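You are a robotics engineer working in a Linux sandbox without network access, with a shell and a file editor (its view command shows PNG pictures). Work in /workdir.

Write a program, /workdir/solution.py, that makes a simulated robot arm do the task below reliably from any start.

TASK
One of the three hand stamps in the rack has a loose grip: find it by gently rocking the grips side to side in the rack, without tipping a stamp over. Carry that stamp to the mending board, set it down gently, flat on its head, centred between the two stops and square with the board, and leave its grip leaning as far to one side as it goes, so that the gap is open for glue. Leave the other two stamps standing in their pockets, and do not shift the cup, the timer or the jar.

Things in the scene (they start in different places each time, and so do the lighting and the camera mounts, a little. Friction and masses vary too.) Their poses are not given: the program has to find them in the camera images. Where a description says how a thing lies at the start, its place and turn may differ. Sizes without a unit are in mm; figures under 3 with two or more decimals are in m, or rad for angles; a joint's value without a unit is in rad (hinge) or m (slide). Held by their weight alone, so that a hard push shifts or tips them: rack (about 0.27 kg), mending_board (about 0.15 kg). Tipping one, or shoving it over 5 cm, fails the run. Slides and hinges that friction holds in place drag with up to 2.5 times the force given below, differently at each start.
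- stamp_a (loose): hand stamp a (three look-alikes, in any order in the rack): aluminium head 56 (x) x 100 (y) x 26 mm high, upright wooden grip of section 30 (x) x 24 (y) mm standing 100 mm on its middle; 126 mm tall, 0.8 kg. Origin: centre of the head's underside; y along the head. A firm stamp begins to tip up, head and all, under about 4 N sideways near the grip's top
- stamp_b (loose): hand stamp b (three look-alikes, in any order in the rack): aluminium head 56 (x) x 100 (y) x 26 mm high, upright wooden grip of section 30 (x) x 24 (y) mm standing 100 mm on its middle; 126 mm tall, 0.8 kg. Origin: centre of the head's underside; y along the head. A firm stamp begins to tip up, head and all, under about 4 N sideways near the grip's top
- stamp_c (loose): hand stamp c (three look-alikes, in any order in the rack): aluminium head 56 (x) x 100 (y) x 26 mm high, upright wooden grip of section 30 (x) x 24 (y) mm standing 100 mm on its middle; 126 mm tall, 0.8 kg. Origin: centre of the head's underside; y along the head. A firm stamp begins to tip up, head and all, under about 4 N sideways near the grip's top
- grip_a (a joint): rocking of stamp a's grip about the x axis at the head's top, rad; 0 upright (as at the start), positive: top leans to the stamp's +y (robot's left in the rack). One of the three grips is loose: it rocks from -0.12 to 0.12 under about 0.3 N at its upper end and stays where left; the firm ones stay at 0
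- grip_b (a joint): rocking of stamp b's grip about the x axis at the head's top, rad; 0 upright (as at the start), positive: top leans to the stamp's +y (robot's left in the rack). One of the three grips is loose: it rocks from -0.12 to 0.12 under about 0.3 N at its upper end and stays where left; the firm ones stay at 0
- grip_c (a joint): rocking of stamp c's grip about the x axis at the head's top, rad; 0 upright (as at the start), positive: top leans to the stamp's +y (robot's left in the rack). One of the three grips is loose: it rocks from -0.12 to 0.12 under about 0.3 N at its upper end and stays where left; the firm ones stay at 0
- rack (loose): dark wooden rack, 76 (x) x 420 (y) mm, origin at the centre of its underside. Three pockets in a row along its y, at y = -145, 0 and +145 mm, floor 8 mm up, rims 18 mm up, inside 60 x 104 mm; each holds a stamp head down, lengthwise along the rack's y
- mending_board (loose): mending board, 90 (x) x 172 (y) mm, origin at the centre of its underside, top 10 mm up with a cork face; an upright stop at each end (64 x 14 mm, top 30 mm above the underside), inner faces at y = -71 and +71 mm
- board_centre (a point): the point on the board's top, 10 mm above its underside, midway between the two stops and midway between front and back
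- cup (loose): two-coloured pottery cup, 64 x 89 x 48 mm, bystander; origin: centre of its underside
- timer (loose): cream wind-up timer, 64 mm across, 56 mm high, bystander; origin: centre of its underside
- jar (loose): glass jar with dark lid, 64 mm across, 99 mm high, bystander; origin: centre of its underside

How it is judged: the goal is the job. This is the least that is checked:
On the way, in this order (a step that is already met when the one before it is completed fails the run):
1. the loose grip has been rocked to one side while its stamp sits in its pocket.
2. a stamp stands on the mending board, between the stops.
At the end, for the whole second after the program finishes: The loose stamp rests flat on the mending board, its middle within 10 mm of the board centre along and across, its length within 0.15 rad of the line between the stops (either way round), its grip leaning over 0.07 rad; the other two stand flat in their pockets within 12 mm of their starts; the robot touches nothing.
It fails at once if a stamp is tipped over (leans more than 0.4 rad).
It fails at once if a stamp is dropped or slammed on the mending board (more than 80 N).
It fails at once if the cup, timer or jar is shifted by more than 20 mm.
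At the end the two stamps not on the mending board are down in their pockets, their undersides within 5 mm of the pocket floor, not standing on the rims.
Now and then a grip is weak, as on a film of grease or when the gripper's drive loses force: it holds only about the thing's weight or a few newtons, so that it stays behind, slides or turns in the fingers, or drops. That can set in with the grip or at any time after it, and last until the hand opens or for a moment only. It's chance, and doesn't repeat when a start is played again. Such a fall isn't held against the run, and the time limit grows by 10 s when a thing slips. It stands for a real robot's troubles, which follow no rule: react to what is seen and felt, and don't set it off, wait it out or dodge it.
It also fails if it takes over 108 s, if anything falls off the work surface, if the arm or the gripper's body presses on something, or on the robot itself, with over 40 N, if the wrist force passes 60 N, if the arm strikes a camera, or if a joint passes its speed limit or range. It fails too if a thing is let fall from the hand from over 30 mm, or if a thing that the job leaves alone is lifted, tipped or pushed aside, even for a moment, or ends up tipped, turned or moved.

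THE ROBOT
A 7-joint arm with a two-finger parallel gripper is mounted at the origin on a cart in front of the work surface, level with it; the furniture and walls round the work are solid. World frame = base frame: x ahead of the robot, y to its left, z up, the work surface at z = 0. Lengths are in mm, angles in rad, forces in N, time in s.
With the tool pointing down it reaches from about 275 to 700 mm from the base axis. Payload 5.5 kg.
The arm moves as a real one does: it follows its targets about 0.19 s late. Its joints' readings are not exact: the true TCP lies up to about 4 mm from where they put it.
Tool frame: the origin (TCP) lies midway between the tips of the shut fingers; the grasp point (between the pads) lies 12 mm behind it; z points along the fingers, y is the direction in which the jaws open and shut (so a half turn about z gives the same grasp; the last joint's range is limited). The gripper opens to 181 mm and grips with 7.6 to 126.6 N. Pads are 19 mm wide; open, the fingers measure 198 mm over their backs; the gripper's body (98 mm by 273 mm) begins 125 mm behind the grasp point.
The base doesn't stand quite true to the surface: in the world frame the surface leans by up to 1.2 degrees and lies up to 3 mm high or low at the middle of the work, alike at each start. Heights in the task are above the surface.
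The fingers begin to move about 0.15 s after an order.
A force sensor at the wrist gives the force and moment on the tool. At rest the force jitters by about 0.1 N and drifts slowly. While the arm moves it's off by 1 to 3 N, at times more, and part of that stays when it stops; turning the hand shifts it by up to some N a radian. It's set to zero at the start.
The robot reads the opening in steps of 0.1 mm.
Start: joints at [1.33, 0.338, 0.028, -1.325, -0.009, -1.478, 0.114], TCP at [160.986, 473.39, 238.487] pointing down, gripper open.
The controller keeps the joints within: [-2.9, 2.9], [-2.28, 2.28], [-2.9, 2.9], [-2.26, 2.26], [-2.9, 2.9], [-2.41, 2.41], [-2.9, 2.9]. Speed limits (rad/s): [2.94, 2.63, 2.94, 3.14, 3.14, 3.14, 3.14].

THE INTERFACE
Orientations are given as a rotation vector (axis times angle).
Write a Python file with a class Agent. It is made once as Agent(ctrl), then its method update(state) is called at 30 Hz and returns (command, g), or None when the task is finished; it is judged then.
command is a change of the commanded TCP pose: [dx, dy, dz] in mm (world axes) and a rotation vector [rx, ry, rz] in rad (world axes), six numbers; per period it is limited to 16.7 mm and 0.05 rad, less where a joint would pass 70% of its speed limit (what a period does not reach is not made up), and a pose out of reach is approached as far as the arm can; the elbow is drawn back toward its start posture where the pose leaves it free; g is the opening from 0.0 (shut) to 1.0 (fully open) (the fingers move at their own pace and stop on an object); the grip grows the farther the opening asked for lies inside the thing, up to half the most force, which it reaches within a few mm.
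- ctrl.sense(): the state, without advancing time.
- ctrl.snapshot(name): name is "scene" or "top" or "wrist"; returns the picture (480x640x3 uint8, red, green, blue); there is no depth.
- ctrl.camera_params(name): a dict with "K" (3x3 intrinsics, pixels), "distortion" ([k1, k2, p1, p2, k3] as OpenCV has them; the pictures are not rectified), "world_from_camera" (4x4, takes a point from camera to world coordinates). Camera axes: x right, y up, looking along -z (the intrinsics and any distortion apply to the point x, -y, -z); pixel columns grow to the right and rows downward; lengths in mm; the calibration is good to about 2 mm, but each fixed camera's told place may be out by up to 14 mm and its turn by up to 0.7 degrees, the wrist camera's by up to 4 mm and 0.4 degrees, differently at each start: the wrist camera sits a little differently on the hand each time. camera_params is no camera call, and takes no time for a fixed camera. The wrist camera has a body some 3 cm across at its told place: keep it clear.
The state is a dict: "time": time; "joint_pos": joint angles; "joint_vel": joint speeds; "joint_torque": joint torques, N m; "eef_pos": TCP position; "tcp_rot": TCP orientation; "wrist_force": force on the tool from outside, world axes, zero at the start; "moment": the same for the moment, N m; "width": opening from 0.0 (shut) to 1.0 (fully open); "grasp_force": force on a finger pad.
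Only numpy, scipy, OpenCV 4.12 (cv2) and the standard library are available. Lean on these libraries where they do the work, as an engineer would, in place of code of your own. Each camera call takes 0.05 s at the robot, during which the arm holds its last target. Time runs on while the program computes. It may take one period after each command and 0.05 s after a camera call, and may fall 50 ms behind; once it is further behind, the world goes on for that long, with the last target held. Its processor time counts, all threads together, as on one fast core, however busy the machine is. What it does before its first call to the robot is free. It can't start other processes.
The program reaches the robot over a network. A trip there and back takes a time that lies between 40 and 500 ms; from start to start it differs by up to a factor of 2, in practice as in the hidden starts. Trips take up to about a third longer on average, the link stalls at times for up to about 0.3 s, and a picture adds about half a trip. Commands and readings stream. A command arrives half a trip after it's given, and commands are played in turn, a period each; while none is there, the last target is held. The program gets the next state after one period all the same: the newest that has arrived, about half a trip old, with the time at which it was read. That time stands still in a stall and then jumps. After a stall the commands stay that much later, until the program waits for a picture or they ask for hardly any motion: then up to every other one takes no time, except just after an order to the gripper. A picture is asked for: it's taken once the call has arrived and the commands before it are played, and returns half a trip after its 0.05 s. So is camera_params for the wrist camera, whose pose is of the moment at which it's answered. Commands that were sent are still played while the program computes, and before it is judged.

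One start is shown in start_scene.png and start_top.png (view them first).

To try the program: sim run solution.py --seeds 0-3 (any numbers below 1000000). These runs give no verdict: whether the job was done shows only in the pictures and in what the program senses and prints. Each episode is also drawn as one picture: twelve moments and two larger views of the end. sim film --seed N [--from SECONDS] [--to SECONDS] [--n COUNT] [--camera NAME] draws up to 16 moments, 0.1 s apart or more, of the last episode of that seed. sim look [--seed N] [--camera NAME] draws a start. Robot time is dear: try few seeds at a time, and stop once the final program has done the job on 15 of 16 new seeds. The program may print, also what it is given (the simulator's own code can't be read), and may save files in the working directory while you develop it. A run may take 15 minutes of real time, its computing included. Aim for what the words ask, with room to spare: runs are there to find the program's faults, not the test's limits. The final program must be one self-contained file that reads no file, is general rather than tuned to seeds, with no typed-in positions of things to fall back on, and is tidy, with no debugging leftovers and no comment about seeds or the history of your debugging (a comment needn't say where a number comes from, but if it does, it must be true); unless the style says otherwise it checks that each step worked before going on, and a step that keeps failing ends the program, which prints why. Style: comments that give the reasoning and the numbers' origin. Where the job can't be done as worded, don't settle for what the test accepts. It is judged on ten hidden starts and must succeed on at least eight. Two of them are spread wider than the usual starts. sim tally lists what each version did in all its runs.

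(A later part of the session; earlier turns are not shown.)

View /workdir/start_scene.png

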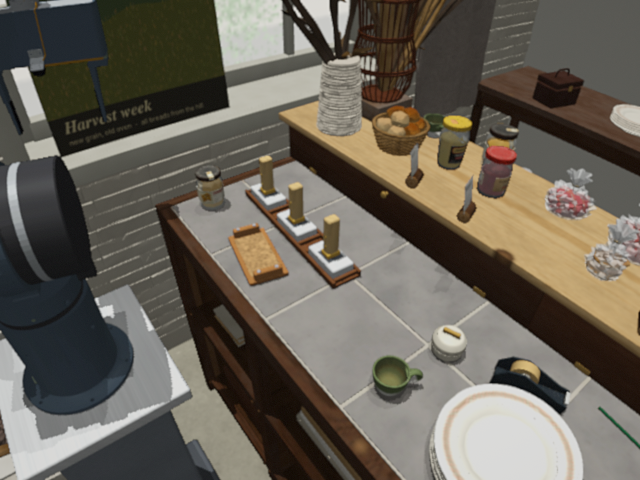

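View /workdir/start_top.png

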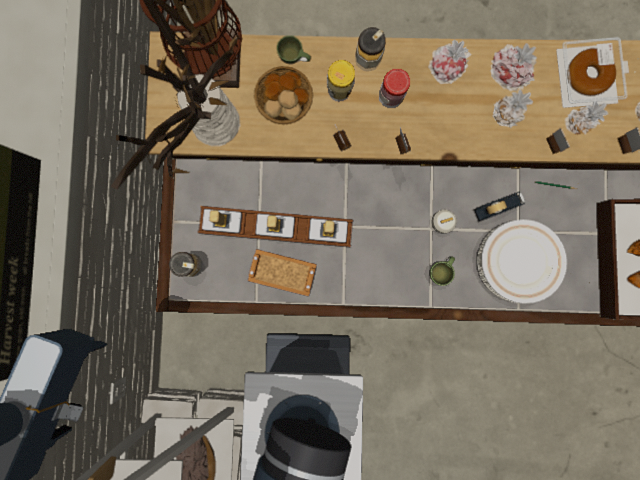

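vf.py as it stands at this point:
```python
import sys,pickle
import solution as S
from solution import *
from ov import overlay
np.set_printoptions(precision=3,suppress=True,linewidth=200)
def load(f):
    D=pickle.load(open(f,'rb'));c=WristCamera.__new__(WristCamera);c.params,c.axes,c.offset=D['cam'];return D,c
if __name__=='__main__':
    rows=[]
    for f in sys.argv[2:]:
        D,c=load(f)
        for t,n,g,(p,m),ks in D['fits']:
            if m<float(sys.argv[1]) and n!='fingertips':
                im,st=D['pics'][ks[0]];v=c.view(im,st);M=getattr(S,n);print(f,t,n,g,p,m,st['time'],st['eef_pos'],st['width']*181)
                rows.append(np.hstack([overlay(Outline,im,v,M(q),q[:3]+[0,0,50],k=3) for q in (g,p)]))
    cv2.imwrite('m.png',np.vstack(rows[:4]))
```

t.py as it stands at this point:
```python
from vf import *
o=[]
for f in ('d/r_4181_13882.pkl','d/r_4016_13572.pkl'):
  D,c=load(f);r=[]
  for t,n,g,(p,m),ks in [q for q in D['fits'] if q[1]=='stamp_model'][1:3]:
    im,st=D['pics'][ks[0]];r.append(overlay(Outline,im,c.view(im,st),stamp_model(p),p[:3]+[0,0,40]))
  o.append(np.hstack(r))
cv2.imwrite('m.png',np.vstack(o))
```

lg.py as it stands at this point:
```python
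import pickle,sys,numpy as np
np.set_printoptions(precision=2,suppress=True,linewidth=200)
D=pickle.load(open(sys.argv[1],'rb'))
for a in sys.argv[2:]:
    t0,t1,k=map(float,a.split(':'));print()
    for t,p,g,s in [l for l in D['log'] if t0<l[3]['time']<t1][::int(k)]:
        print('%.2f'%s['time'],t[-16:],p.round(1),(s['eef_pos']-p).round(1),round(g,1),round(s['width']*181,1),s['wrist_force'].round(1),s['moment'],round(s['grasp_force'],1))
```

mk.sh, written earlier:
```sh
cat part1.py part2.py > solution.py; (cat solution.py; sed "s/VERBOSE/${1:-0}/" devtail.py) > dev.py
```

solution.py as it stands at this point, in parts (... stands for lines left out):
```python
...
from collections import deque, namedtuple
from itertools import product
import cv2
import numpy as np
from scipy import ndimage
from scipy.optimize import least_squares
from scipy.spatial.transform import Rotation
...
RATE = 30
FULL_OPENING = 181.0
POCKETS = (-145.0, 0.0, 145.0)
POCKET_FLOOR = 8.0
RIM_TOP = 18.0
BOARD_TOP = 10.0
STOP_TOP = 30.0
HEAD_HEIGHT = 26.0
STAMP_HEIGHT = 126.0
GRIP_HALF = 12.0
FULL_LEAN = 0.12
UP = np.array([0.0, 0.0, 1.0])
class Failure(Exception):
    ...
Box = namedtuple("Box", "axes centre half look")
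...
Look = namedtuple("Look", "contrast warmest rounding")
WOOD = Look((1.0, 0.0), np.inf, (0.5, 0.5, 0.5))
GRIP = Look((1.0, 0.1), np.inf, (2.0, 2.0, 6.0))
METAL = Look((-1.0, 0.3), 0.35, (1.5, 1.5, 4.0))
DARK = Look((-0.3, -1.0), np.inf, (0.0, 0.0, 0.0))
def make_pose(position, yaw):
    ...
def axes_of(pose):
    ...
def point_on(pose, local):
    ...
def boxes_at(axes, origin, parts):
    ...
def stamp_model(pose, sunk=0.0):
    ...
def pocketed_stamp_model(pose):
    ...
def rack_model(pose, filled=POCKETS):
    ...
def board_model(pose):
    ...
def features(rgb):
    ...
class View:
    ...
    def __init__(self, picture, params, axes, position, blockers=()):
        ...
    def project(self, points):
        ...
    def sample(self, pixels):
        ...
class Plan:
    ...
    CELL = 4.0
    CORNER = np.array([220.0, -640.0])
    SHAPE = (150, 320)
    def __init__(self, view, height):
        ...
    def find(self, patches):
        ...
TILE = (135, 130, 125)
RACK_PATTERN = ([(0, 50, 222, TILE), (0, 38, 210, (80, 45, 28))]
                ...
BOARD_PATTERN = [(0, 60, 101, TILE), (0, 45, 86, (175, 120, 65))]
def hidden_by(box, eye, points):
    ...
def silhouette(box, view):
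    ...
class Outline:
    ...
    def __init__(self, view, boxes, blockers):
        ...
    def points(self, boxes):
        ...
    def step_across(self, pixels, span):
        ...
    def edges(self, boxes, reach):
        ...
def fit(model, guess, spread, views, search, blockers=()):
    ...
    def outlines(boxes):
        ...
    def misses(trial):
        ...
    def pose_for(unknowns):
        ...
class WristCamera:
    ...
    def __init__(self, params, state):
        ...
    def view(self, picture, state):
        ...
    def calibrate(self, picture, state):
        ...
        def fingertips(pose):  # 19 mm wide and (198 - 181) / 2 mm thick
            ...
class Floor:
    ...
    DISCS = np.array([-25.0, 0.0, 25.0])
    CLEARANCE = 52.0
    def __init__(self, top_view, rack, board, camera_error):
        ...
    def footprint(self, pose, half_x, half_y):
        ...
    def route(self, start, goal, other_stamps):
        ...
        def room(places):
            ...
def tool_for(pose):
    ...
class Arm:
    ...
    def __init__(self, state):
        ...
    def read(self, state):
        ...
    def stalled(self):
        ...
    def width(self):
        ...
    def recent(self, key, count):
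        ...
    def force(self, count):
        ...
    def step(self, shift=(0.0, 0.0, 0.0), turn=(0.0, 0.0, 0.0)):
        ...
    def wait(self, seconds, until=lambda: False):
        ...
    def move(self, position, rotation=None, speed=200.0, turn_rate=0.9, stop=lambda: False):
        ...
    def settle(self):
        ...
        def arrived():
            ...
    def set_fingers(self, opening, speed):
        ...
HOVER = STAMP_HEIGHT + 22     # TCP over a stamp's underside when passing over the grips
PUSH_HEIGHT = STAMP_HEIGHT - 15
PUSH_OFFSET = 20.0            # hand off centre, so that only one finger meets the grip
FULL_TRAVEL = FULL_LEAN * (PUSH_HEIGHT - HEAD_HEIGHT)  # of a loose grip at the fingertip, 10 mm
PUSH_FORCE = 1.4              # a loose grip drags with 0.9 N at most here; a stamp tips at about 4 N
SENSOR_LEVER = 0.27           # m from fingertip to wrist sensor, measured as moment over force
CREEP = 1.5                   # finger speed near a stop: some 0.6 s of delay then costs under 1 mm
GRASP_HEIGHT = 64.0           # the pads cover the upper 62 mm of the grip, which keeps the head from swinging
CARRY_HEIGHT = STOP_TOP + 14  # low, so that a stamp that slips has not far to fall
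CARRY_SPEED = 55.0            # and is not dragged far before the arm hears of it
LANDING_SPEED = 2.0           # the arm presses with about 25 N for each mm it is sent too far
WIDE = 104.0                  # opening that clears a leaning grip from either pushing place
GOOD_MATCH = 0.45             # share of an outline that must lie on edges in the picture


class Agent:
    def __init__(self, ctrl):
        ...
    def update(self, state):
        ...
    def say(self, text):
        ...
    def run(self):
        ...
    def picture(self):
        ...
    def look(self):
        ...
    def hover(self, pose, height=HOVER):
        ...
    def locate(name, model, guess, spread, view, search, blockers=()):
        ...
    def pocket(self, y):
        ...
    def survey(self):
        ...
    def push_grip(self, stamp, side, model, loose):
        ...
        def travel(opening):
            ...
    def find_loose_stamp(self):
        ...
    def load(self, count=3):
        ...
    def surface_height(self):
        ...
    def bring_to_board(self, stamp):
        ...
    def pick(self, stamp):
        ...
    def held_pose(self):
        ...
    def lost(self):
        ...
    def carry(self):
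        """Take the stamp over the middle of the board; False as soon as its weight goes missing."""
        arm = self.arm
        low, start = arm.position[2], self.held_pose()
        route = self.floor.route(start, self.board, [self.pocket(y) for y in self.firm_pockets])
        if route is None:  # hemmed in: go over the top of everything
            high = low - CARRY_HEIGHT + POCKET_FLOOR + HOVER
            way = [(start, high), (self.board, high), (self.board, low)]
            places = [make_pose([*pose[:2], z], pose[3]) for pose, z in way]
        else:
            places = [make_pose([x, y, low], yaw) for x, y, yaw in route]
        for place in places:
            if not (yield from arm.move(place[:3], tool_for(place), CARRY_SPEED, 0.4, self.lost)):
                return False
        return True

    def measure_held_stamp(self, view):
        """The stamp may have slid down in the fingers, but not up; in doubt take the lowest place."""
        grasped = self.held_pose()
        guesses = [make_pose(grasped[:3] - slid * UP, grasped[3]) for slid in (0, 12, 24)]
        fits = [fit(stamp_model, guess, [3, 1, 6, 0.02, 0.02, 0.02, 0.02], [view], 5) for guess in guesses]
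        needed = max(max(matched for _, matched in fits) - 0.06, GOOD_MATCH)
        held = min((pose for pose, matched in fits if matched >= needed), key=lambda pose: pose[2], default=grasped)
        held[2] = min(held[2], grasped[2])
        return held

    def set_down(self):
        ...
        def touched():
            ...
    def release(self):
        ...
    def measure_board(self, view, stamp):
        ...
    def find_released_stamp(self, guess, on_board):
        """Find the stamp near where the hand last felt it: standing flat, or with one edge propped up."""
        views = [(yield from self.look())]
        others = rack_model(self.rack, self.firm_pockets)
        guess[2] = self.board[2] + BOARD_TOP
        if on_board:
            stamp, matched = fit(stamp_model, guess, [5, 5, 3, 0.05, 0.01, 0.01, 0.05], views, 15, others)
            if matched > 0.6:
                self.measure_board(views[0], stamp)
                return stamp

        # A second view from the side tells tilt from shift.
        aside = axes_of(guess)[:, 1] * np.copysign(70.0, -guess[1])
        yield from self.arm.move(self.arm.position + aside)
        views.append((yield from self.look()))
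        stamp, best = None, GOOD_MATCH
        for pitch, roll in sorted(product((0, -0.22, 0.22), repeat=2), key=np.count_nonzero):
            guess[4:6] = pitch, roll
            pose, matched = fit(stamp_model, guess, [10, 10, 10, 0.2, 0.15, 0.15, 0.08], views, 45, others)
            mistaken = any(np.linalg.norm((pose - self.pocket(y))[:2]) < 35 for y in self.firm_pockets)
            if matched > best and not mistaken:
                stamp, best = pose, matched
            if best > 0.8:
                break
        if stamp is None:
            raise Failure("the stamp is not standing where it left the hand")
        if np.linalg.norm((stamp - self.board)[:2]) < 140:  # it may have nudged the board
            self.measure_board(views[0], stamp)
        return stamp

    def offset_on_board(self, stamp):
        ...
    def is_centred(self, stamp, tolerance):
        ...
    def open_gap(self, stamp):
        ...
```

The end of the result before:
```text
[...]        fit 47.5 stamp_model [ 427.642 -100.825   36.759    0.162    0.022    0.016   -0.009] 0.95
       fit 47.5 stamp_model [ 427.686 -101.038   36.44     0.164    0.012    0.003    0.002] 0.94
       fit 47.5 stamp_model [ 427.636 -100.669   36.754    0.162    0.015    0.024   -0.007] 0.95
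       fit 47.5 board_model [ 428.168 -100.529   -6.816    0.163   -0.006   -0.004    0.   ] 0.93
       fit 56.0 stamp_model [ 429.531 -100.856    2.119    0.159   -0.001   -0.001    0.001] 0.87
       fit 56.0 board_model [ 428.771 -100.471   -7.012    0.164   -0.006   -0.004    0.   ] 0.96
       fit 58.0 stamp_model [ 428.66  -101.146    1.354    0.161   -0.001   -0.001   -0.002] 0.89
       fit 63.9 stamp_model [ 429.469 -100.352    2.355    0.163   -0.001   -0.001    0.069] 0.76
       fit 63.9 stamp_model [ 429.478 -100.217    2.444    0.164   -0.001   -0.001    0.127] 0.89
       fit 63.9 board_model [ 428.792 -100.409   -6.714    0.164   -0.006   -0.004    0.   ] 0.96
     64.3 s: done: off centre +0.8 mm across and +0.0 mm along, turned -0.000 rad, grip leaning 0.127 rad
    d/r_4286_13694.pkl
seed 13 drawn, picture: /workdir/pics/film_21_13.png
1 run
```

```bash
cd /workdir; cp d/r_4317_13873.pkl d/tilt1.pkl; python3 - <<'E'
import pickle,glob,numpy as np
for f in sorted(glob.glob('d/r_*')):
    L=pickle.load(open(f,'rb'))['log'];F=np.array([l[3]['wrist_force'] for l in L])
    d=np.array([abs(F[i]-np.median(F[i-11:i+1],0)) for i,l in enumerate(L) if 'carry' in l[0]])
    if len(d): print(d.max(0).round(1),end=' ')
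def rep(a,b):
    global s
    assert s.count(a)==1,a
    s=s.replace(a,b)
s=open('part2.py').read()
rep('''        for place in places:
            if not (yield from arm.move(place[:3], tool_for(place), CARRY_SPEED, 0.4, self.lost)):
                return False
        return True
''','''
        def at_board():  # the head is within 15 mm of the board's edge
            return np.all(abs(self.offset_on_board(arm.position)[:2]) < [45 + 28 + 15, 86 + 50 + 15])

        def needs_a_look():
            jolted = np.any(abs(arm.force(1) - arm.force(12)) > JOLT)
            return self.lost() or jolted or (at_board() and not looked_at_board)

        # A stamp that has slid down would catch on a rim or shove the board, so its height is
        # checked after the lift, after every jolt, and before it crosses the board's edge.
        raised = 0.0
        for _ in range(12):
            view = yield from self.look()
            held = self.measure_held_stamp(view)
            if self.lost() or held[2] < self.surface_height() + BOARD_TOP + 4:
                return False
            slid = self.held_pose()[2] - held[2] - raised
            if slid > 5.0:
                raised += slid
                yield from arm.move(arm.position + slid * UP, speed=50.0)
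                continue
            looked_at_board = at_board()
            while (yield from arm.move(places[0][:3] + raised * UP, tool_for(places[0]),
                                       CARRY_SPEED, 0.4, needs_a_look)):
                places.pop(0)
                if not places:
                    return True
        raise Failure("the stamp keeps catching on something on its way to the board")
''')
rep("False as soon as its weight goes missing.","False if it has slipped down onto something.")
rep("(0, 12, 24)]","(0, 12, 24, 36)]")
rep("LANDING_SPEED = 2.0 ","JOLT = (4.5, 4.5, 2.5)        # sudden changes of wrist force beyond what smooth carrying shows\nLANDING_SPEED = 2.0 ")
a=s.index("        stamp, best = None, GOOD_MATCH");b=s.index("        if stamp is None:")
s=s[:a]+'''        stamp, best = None, GOOD_MATCH
        spread = [10, 10, 10, 0.2, 0.15, 0.15, 0.08]
        for pitch, roll in sorted(product((0, -0.25, 0.25), repeat=2), key=np.count_nonzero):
            guess[2] = self.surface_height() + BOARD_TOP / 2 + 28 * abs(pitch) + 50 * abs(roll)
            guess[4:6] = pitch, roll
            pose, _ = fit(stamp_model, guess, spread, views, 50, others)
            pose, matched = fit(stamp_model, pose, spread, views, 0, others)
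            mistaken = any(np.linalg.norm((pose - self.pocket(y))[:2]) < 35 for y in self.firm_pockets)
            if matched > best and not mistaken:
                stamp, best = pose, matched
            if best > 0.85:
                break
'''+s[b:]
open('part2.py','w').write(s)
E
cat > sliptail.py <<'E'

_B=Agent
class Agent(_B):
    phase=0;n=0;p0=None
    def update(s,st):
        r=super().update(st)
        if r is None: return r
        tag=s.log[-1][0]
        if s.phase==0 and 'bring' in tag:
            if s.p0 is None and 'carry' in tag: s.p0=s.arm.position[:2]
            d=np.linalg.norm(s.arm.position[:2]-s.board[:2]); e=0 if s.p0 is None else np.linalg.norm(s.arm.position[:2]-s.p0)
            if COND: s.phase=1; print('LOOSEN',st['time'],st['eef_pos'])
        if s.phase==1:
            s.n+=1
            if s.arm.opening>30 or s.n>NTICK: s.phase=2
            else: return r[0],24.15/181
        return r
E
cat > sl.sh <<'E'
(cat dev.py; sed "s/COND/$1/;s/NTICK/$2/" sliptail.py) > slip.py; sim run slip.py --seeds $3 | sed -n '1,2p;/LOOSEN/,$p'
E
sh mk.sh 1; sh sl.sh "e>35" 999 9; sh sl.sh "e>115" 999 13; sh sl.sh "e>90" 3 7
```

```text
[1.4 1.3 1.2] [1.2 1.5 1.3] [1.9 1.1 1.2] [2.2 2.1 1.2] [2.6 1.4 1.3] [1.6 1.2 6.6] [2.  1.8 1.1] [1.3 1.1 1.1] [2.8 1.9 1.9] [1.7 1.3 1.2] [1.9 1.6 1.3] [2.  1.9 1.5] [1.4 1.4 7.2] [1.8 1.6 7.6] seed 9: ran (74.8 s, 4.38 s of it while the program computed)
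  peaks (forces smoothed over 0.04 s; joint_speed as a share of its limit): {'wrist_N': 29.73, 'joint_speed': 0.27}
    LOOSEN 33.2167 [552.743  -7.668 102.19 ]
       fit 34.4 stamp_model [539.97  -36.471  32.318   0.165  -0.442   0.022  -0.003] 0.9
       fit 34.4 stamp_model [532.198 -35.943   7.983   0.181  -0.01   -0.006   0.001] 0.8
       fit 34.4 stamp_model [532.208 -35.811   8.088   0.181  -0.012  -0.002   0.004] 0.85
       fit 34.4 stamp_model [532.137 -35.932   7.775   0.181  -0.009  -0.006   0.001] 0.8
       fit 37.8 stamp_model [536.164 -31.262  60.703   0.205  -0.188   0.008   0.   ] 0.61
       fit 37.8 stamp_model [539.684 -36.16   35.534   0.2    -0.584   0.008   0.008] 0.81
       fit 37.8 stamp_model [539.165 -36.001  35.935   0.187  -0.553   0.034   0.   ] 0.8
       fit 37.8 stamp_model [532.619 -37.785  33.279   0.209  -0.01   -0.005   0.001] 0.62
       fit 42.4 stamp_model [529.901 -38.803   7.563   0.242  -0.041  -0.174  -0.158] 0.64
       fit 42.4 stamp_model [529.484 -39.154   7.977   0.239  -0.008  -0.187  -0.173] 0.63
       fit 42.4 stamp_model [528.732 -34.672  10.149   0.204   0.053   0.063   0.258] 0.6
       fit 42.4 stamp_model [529.346 -34.331   8.326   0.195  -0.014   0.072   0.223] 0.6
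       fit 42.4 stamp_model [528.792 -32.798  11.838   0.201   0.079   0.35    0.142] 0.47
       fit 42.4 stamp_model [528.821 -32.64   12.74    0.202   0.086   0.364   0.179] 0.51
       fit 42.4 stamp_model [530.312 -38.898   7.834   0.248  -0.106  -0.183  -0.186] 0.68
       fit 42.4 stamp_model [530.378 -38.876   7.986   0.248  -0.113  -0.182  -0.183] 0.68
       fit 42.4 stamp_model [527.535 -39.483  13.174   0.203   0.21   -0.201  -0.193] 0.62
       fit 42.4 stamp_model [526.774 -35.422  13.391   0.214   0.209   0.046   0.074] 0.6
       fit 42.4 stamp_model [535.537 -35.65   14.937   0.244  -0.517  -0.052   0.087] 0.65
       fit 42.4 stamp_model [535.556 -35.585  14.99    0.241  -0.519  -0.047   0.091] 0.65
       fit 42.4 stamp_model [534.978 -37.065  14.741   0.299  -0.465  -0.163  -0.575] 0.6
       fit 42.4 stamp_model [534.949 -37.168  14.371   0.312  -0.463  -0.185  -0.58 ] 0.59
       fit 42.4 stamp_model [526.006 -39.616  13.822   0.199   0.293  -0.169  -0.15 ] 0.55
       fit 42.4 stamp_model [525.761 -39.779  13.317   0.196   0.311  -0.178  -0.159] 0.54
       fit 42.4 stamp_model [525.452 -34.255  15.93    0.226   0.271   0.315   0.103] 0.53
       fit 42.4 stamp_model [525.39  -33.912  15.733   0.225   0.268   0.335   0.142] 0.51
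       fit 42.4 board_model [ 453.725 -130.326   -6.207   -0.119   -0.      -0.004    0.   ] 0.81
     42.8 s: the stamp slipped
       fit 47.2 pocketed_stamp_model [532.818 -39.31   15.026   0.241  -0.113  -0.182  -0.066] 0.68
       fit 51.2 stamp_model [518.494 -26.856  37.877   0.259   0.004   0.135   0.001] 0.88
       fit 51.2 stamp_model [518.429 -26.865  37.57    0.258   0.006   0.138   0.003] 0.87
       fit 51.2 stamp_model [516.573 -34.96   12.439   0.281   0.001   0.017   0.   ] 0.64
       fit 51.2 stamp_model [515.893 -37.039   4.732   0.283  -0.009   0.002   0.005] 0.66
       fit 55.7 stamp_model [ 450.057 -126.95    37.054   -0.099   -0.006    0.077    0.095] 0.9
       fit 55.7 stamp_model [ 449.682 -128.083   35.384   -0.089   -0.01     0.011    0.016] 0.88
       fit 55.7 stamp_model [ 449.672 -128.118   35.591   -0.089   -0.005    0.01     0.016] 0.87
       fit 55.7 stamp_model [ 450.005 -127.013   36.933   -0.097   -0.003    0.071    0.005] 0.9
       fit 55.7 board_model [ 454.176 -129.865   -5.887   -0.117   -0.      -0.004    0.   ] 0.93
       fit 65.2 stamp_model [ 453.788 -131.05    -2.739   -0.142    0.004   -0.001   -0.011] 0.86
       fit 65.2 board_model [ 454.656 -129.917   -6.22    -0.116   -0.      -0.004    0.   ] 0.96
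       fit 67.2 stamp_model [ 454.811 -131.557    0.917   -0.157    0.004   -0.001   -0.001] 0.88
       fit 72.8 stamp_model [ 454.23  -129.635   -2.208   -0.146    0.004   -0.001    0.066] 0.67
       fit 72.8 stamp_model [ 454.396 -129.533   -2.847   -0.137    0.004   -0.001    0.126] 0.87
       fit 72.8 board_model [ 455.106 -129.571   -5.469   -0.114   -0.      -0.004    0.   ] 0.96
     73.2 s: done: off centre -0.7 mm across and -0.1 mm along, turned -0.023 rad, grip leaning 0.126 rad
    d/r_4075_13838.pkl
seed 9 drawn, picture: /workdir/pics/film_22_9.png
1 run
seed 13: ran (72.38 s, 3.27 s of it while the program computed)
  peaks (forces smoothed over 0.04 s; joint_speed as a share of its limit): {'wrist_N': 33.59, 'joint_speed': 0.27}
    LOOSEN 34.45 [560.009 -20.444 101.697]
       fit 35.5 stamp_model [522.126 -46.233   1.653   0.136   0.009  -0.008   0.004] 0.68
       fit 35.5 stamp_model [521.746 -46.12    0.506   0.131   0.01   -0.007   0.002] 0.66
       fit 35.5 stamp_model [520.969 -44.31   -8.314   0.131  -0.052   0.045  -0.01 ] 0.9
       fit 35.5 stamp_model [520.98  -44.445  -8.175   0.131  -0.05    0.043  -0.012] 0.88
       fit 40.4 stamp_model [520.733 -49.018  -4.914   0.141   0.015  -0.178  -0.193] 0.78
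       fit 40.4 stamp_model [520.719 -49.047  -4.907   0.141   0.016  -0.182  -0.199] 0.77
       fit 40.4 stamp_model [520.313 -48.985  -4.47    0.136   0.065  -0.188  -0.092] 0.59
       fit 40.4 stamp_model [520.677 -47.771  -3.463   0.124   0.026  -0.074  -0.04 ] 0.68
       fit 40.4 stamp_model [519.499 -49.594 -12.717   0.118   0.09   -0.012   0.48 ] 0.42
       fit 40.4 stamp_model [520.101 -44.041  -0.404   0.122   0.112   0.187   0.735] 0.42
       fit 40.4 stamp_model [520.64  -49.053  -5.008   0.141   0.016  -0.184  -0.202] 0.79
       fit 40.4 stamp_model [520.674 -49.12   -5.211   0.14    0.015  -0.177  -0.193] 0.77
       fit 40.4 stamp_model [498.686 -52.362  -0.451   0.173   0.257  -0.167  -0.181] 0.42
       fit 40.4 stamp_model [498.651 -52.406  -0.542   0.172   0.257  -0.171  -0.186] 0.42
       fit 40.4 stamp_model [520.517 -48.048  -4.946   0.126   0.022  -0.076   0.089] 0.6
       fit 40.4 stamp_model [520.726 -47.685  -3.243   0.123   0.025  -0.067  -0.034] 0.68
       fit 40.4 stamp_model [520.537 -48.313  -4.15    0.136   0.095  -0.117   0.053] 0.63
       fit 40.4 stamp_model [520.274 -48.927  -4.378   0.14    0.092  -0.177  -0.028] 0.63
       fit 40.4 stamp_model [503.864 -64.908   8.435   0.176   0.246  -0.177  -0.028] 0.26
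       fit 40.4 stamp_model [503.69  -63.562   8.574   0.176   0.246  -0.169  -0.03 ] 0.29
       fit 40.4 stamp_model [518.593 -42.575  -2.36    0.125   0.154   0.378  -0.001] 0.46
       fit 40.4 stamp_model [518.679 -42.564  -2.629   0.123   0.147   0.38   -0.002] 0.47
       fit 40.4 board_model [ 427.915 -100.165   -7.598    0.163   -0.006   -0.005    0.   ] 0.82
     40.9 s: the stamp slipped
       fit 44.5 pocketed_stamp_model [523.527 -48.477   2.555   0.162   0.016  -0.182  -0.16 ] 0.76
       fit 48.5 stamp_model [519.761 -34.923  38.61    0.15    0.001   0.066  -0.001] 0.84
       fit 48.5 stamp_model [519.082 -34.176  35.269   0.149   0.009   0.086  -0.003] 0.85
       fit 48.5 stamp_model [516.251 -41.509  10.438   0.162   0.002   0.007  -0.001] 0.59
       fit 48.5 stamp_model [515.446 -42.856   4.069   0.16   -0.001   0.006   0.003] 0.6
       fit 50.4 stamp_model [502.723 -44.446  35.889   0.147  -0.      0.11   -0.001] 0.87
       fit 50.4 stamp_model [502.662 -44.609  35.302   0.148  -0.001   0.1    -0.001] 0.88
       fit 50.4 stamp_model [500.028 -52.207  11.632   0.165   0.      0.004   0.   ] 0.58
       fit 50.4 stamp_model [499.389 -53.437   6.065   0.163  -0.002   0.006   0.004] 0.58
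       fit 53.5 stamp_model [424.193 -97.608  35.248   0.172   0.006   0.089  -0.004] 0.95
       fit 53.5 stamp_model [424.175 -97.649  35.007   0.173   0.005   0.086  -0.003] 0.95
       fit 53.5 stamp_model [ 421.38  -105.085    9.684    0.182   -0.001    0.012    0.001] 0.68
       fit 53.5 stamp_model [ 420.895 -106.204    5.295    0.182   -0.005    0.007    0.004] 0.68
       fit 53.5 board_model [ 428.282 -100.42    -6.667    0.164   -0.006   -0.005    0.   ] 0.91
       fit 62.3 stamp_model [ 430.073 -103.176    2.308    0.149   -0.001   -0.002   -0.001] 0.88
       fit 62.3 board_model [ 428.831 -100.446   -6.658    0.163   -0.006   -0.005    0.   ] 0.96
       fit 64.2 stamp_model [ 429.095 -103.289    1.623    0.15    -0.001   -0.002   -0.004] 0.9
       fit 70.4 stamp_model [ 429.625 -102.663    1.549    0.149   -0.001   -0.002    0.068] 0.77
       fit 70.4 stamp_model [ 429.679 -102.539    1.891    0.151   -0.001   -0.002    0.127] 0.89
       fit 70.4 board_model [ 428.731 -100.391   -6.676    0.166   -0.006   -0.005    0.   ] 0.96
     70.8 s: done: off centre +0.6 mm across and -2.3 mm along, turned -0.014 rad, grip leaning 0.127 rad
    d/r_4286_13694.pkl
seed 13 drawn, picture: /workdir/pics/film_23_13.png
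1 run
seed 7: ran (65.43 s, 2.22 s of it while the program computed)
  peaks (forces smoothed over 0.04 s; joint_speed as a share of its limit): {'wrist_N': 16.03, 'joint_speed': 0.25}
    LOOSEN 37.3417 [509.303   1.261 101.467]
       fit 38.8 stamp_model [479.366  13.504  29.622  -0.122   0.014   0.009  -0.01 ] 0.9
       fit 38.8 stamp_model [479.228  13.503  29.276  -0.123   0.019   0.007  -0.013] 0.9
       fit 38.8 stamp_model [476.873  15.861  11.698  -0.123  -0.      0.002   0.   ] 0.6
       fit 38.8 stamp_model [474.966  17.662  -1.868  -0.123  -0.002  -0.001  -0.002] 0.6
       fit 40.8 stamp_model [479.522  13.659  37.943  -0.12    0.014   0.012  -0.013] 0.87
       fit 40.8 stamp_model [479.524  13.646  37.686  -0.119   0.011   0.012  -0.025] 0.86
       fit 40.8 stamp_model [479.454  13.708  37.618  -0.122   0.005   0.012  -0.009] 0.88
       fit 40.8 stamp_model [474.726  17.984   3.482  -0.121  -0.004  -0.009   0.002] 0.62
       fit 43.8 stamp_model [428.583  45.979  38.064  -0.198   0.007   0.012  -0.009] 0.95
       fit 43.8 stamp_model [428.556  46.003  37.951  -0.197   0.008   0.013  -0.009] 0.95
       fit 43.8 stamp_model [428.525  46.012  37.89   -0.199   0.008   0.014  -0.009] 0.95
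       fit 43.8 stamp_model [426.389  48.277  21.364  -0.198  -0.004   0.003   0.004] 0.63
       fit 43.8 board_model [430.432  44.767  -6.916  -0.198  -0.006  -0.003   0.   ] 0.92
       fit 53.1 stamp_model [430.014  44.586   0.403  -0.2     0.002  -0.     -0.003] 0.89
       fit 53.1 board_model [430.257  44.879  -6.867  -0.204  -0.006  -0.003   0.   ] 0.96
       fit 55.6 stamp_model [430.025  44.354   0.867  -0.2     0.002  -0.      0.   ] 0.86
       fit 63.1 stamp_model [430.579  46.99   -0.255  -0.199   0.002  -0.      0.055] 0.76
       fit 63.1 stamp_model [430.636  47.081  -0.119  -0.201   0.002  -0.      0.129] 0.9
       fit 63.1 board_model [430.261  44.968  -6.894  -0.199  -0.006  -0.003   0.   ] 0.95
     63.7 s: done: off centre -0.0 mm across and +2.1 mm along, turned -0.002 rad, grip leaning 0.129 rad
    d/r_4236_13549.pkl
seed 7 drawn, picture: /workdir/pics/film_24_7.png
1 run
```

```bash
cd /workdir; cp d/r_4075_13838.pkl d/tilt2.pkl; cp d/r_4286_13694.pkl d/tilt3.pkl; cat > t.py <<'E'
from vf import *
o=[]
for f in ('d/tilt1.pkl','d/tilt2.pkl','d/tilt3.pkl'):
  D,c=load(f);r=[]
  t,n,g,(p,m),ks=max([q for q in D['fits'] if len(q[4])==2],key=lambda q:q[3][1])
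  for k in ks:
    im,st=D['pics'][k];r.append(overlay(Outline,im,c.view(im,st),stamp_model(p),p[:3]+[0,0,40]))
  o.append(np.hstack(r))
cv2.imwrite('m.png',np.vstack(o))
E
python3 t.py; python3 lg.py d/tilt2.pkl 33.4:39.5:6 47.5:51:6
```

View /workdir/m.png

```text

33.42 board/carry/move [538.1 -24.9 101.9] [11.9 14.4  0.9] 16.0 23.7 [-2.2 -2.4 -8.4] [ 0.01 -0.06  0.05] 63.2
33.59 board/carry/move [531.3 -33.4 101.9] [16.  20.5  0.1] 16.0 23.7 [-2.1 -1.4 -8.6] [ 0.03 -0.02  0.05] 63.2
33.83 look/settle/wait [529.  -36.3 101.9] [12.1 14.6  0.8] 16.0 24.1 [-2.6 -0.6  0.5] [ 0.47 -0.04  0.07] 2.1
34.02 look/settle/wait [529.  -36.3 101.9] [5.1 6.3 0.6] 16.0 24.2 [-1.9 -1.3 -3.3] [ 0.23 -0.13  0.07] 3.0
34.22 look/settle/wait [529.  -36.3 101.9] [0.5 0.4 0.6] 16.0 24.2 [-2.8 -2.6 -5.5] [0.06 0.03 0.06] 2.7
34.98 board/carry/move [529.  -36.3 102.4] [-0. -0. -0.] 16.0 24.1 [-2.6 -3.2 -0.8] [-0.22  0.13  0.05] 0.4
35.18 board/carry/move [529.  -36.3 109.8] [ 0.1  0.5 -7.5] 16.0 24.2 [-2.8 -4.1  0.4] [-0.52  0.15  0.03] 1.8
35.38 board/carry/move [529.  -36.3 119.4] [  0.3   0.8 -16.8] 16.0 24.2 [-2.8 -3.  -3.3] [-0.23  0.13  0.04] 2.0
35.58 board/carry/move [529.  -36.3 128.8] [ -2.8   0.6 -23.7] 16.0 24.2 [-2.5 -2.2 -4.3] [ 0.08 -0.25  0.07] 1.9
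35.78 board/carry/move [529.  -36.3 132.1] [ -0.9   0.4 -16.6] 16.0 24.1 [-2.6 -1.  -0.4] [0.14 0.01 0.06] 0.2
35.98 look/settle/wait [529.  -36.3 132.1] [-0.   0.3 -6.6] 16.0 24.1 [-3.7 -1.4 -0.4] [0.13 0.   0.06] 0.2
36.18 look/settle/wait [529.  -36.3 132.1] [ 0.4  0.3 -0.5] 16.0 24.1 [-2.2 -1.3 -0.3] [ 0.12 -0.    0.05] 0.2
36.37 look/settle/wait [529.  -36.3 132.1] [0.  0.2 0.1] 16.0 24.1 [-2.4 -1.7 -0.4] [ 0.1  -0.06  0.05] 0.2
36.45 look/settle/wait [529.  -36.3 132.1] [0.  0.2 0.1] 16.0 24.1 [-2.4 -2.  -0.4] [ 0.11 -0.06  0.06] 0.1
36.78 look/settle/wait [529.  -36.3 132.1] [0.3 0.3 0.6] 16.0 24.1 [-2.7 -1.9 -0.8] [0.11 0.02 0.05] 0.2
36.96 look/settle/wait [529.  -36.3 132.1] [0.4 0.2 0.6] 16.0 24.1 [-2.8 -1.8 -0.4] [0.12 0.05 0.05] 0.2
37.17 look/settle/wait [529.  -36.3 132.1] [0.5 0.3 0.6] 16.0 24.1 [-3.2 -1.6 -0.1] [0.13 0.12 0.06] 0.2
37.38 look/settle/wait [529.  -36.3 132.1] [0.7 0.3 0.8] 16.0 24.1 [-2.6 -1.6 -0.6] [0.11 0.07 0.06] 0.2
37.58 look/settle/wait [529.  -36.3 132.1] [0.9 0.3 1.1] 16.0 24.1 [-2.8 -1.6 -0.7] [0.12 0.07 0.06] 0.2
37.78 look/settle/wait [529.  -36.3 132.1] [1.  0.3 1. ] 16.0 24.1 [-2.6 -1.6 -0.5] [0.11 0.1  0.06] 0.2
38.58 ease/set_fingers [529.  -36.3 132.1] [0.3 0.2 0.7] 25.2 24.1 [-2.2 -2.2 -0.6] [ 0.05 -0.03  0.05] 0.1
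38.81 ease/set_fingers [529.  -36.3 132.1] [0.2 0.2 0.7] 34.5 24.1 [-2.3 -2.  -0.3] [ 0.04 -0.04  0.06] 0.0
39.01 ard/release/wait [529.  -36.3 132.1] [0.  0.2 0.6] 104.0 24.1 [-2.3 -2.1 -0.5] [ 0.03 -0.03  0.06] 0.0
39.17 ard/release/wait [529.  -36.3 132.1] [0.1 0.5 0.5] 104.0 27.6 [-2.2 -2.3 -0.4] [ 0.01 -0.01  0.06] 0.0
39.41 ard/release/wait [529.  -36.3 132.1] [0.  0.  0.5] 104.0 57.8 [-2.1 -2.3 -0.3] [ 0.01 -0.02  0.06] 0.0

47.72 _board/pick/move [520.9 -29.4  70.5] [-0.3  0.2  0.3] 104.0 104.0 [-2.3 -2.1  0.5] [0.26 0.26 0.06] 0.0
47.91 _board/pick/move [523.1 -29.8  70.5] [-2.4  0.7  0.4] 104.0 104.0 [-2.2 -2.2  0. ] [0.26 0.26 0.07] 0.0
48.09 pick/set_fingers [523.1 -29.8  70.5] [-2.3  0.7  0.5] 74.0 104.0 [-2.5 -1.8  0.5] [0.26 0.27 0.06] 0.0
48.29 pick/set_fingers [523.1 -29.8  70.5] [-0.1  1.1  0.6] 51.6 104.0 [-2.4 -1.7  0.1] [0.26 0.24 0.06] 0.0
48.49 pick/set_fingers [523.1 -29.8  70.5] [0.9 0.9 0.3] 42.7 92.5 [-2.4 -2.   0.4] [0.25 0.26 0.06] 0.0
48.72 pick/set_fingers [523.1 -29.8  70.5] [1.1 0.  0.6] 33.8 56.5 [-2.5 -2.3  0.8] [0.11 0.21 0.05] 0.3
48.91 pick/set_fingers [523.1 -29.8  70.5] [0.7 0.  0.5] 24.9 46.3 [-2.5 -2.8  0.6] [0.14 0.19 0.06] 0.3
49.10 pick/set_fingers [523.1 -29.8  70.5] [0.4 0.  0.6] 16.0 37.7 [-2.4 -4.5  3.2] [-0.36  0.18 -0.03] 1.3
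49.31 _board/pick/wait [523.1 -29.8  70.5] [0.2 0.1 0.5] 16.0 28.5 [-2.8 -4.3  2.7] [-0.32  0.26 -0.03] 1.2
49.51 _board/pick/wait [523.1 -29.8  70.5] [0.2 0.4 0.9] 16.0 23.8 [-10.   -0.8  21.2] [1.   1.6  0.12] 63.0
49.70 _board/pick/move [523.1 -29.8  74. ] [ 0.1  0.4 -2.4] 16.0 23.8 [-7.5 -1.8 19.5] [0.67 0.87 0.09] 63.0
49.90 _board/pick/move [523.1 -29.8  83.7] [ -0.    0.4 -12.1] 16.0 23.8 [-6.1 -1.8 15.7] [0.75 0.56 0.09] 63.0
50.09 _board/pick/move [523.1 -29.8  93.6] [ -1.3   0.3 -21.1] 16.0 23.7 [-2.4 -1.8 -7.8] [0.65 0.56 0.07] 62.9
50.32 _board/pick/move [523.1 -29.8 101.3] [ -1.2  -0.2 -20.7] 16.0 23.7 [-2.6 -1.2 -8.3] [0.45 0.34 0.06] 62.9
50.52 pick/settle/wait [523.1 -29.8 101.8] [ -0.8  -0.8 -11.6] 16.0 23.7 [-2.9 -1.8 -7.3] [0.22 0.2  0.06] 62.9
50.70 pick/settle/wait [523.1 -29.8 101.8] [ 0.  -1.  -3.5] 16.0 23.7 [-2.2 -2.6 -6.9] [0.06 0.01 0.06] 62.9
50.90 pick/settle/wait [523.1 -29.8 101.8] [-0.3 -0.7 -0.7] 16.0 23.7 [-2.5 -2.4 -7.9] [-0.02 -0.02  0.06] 62.9
```

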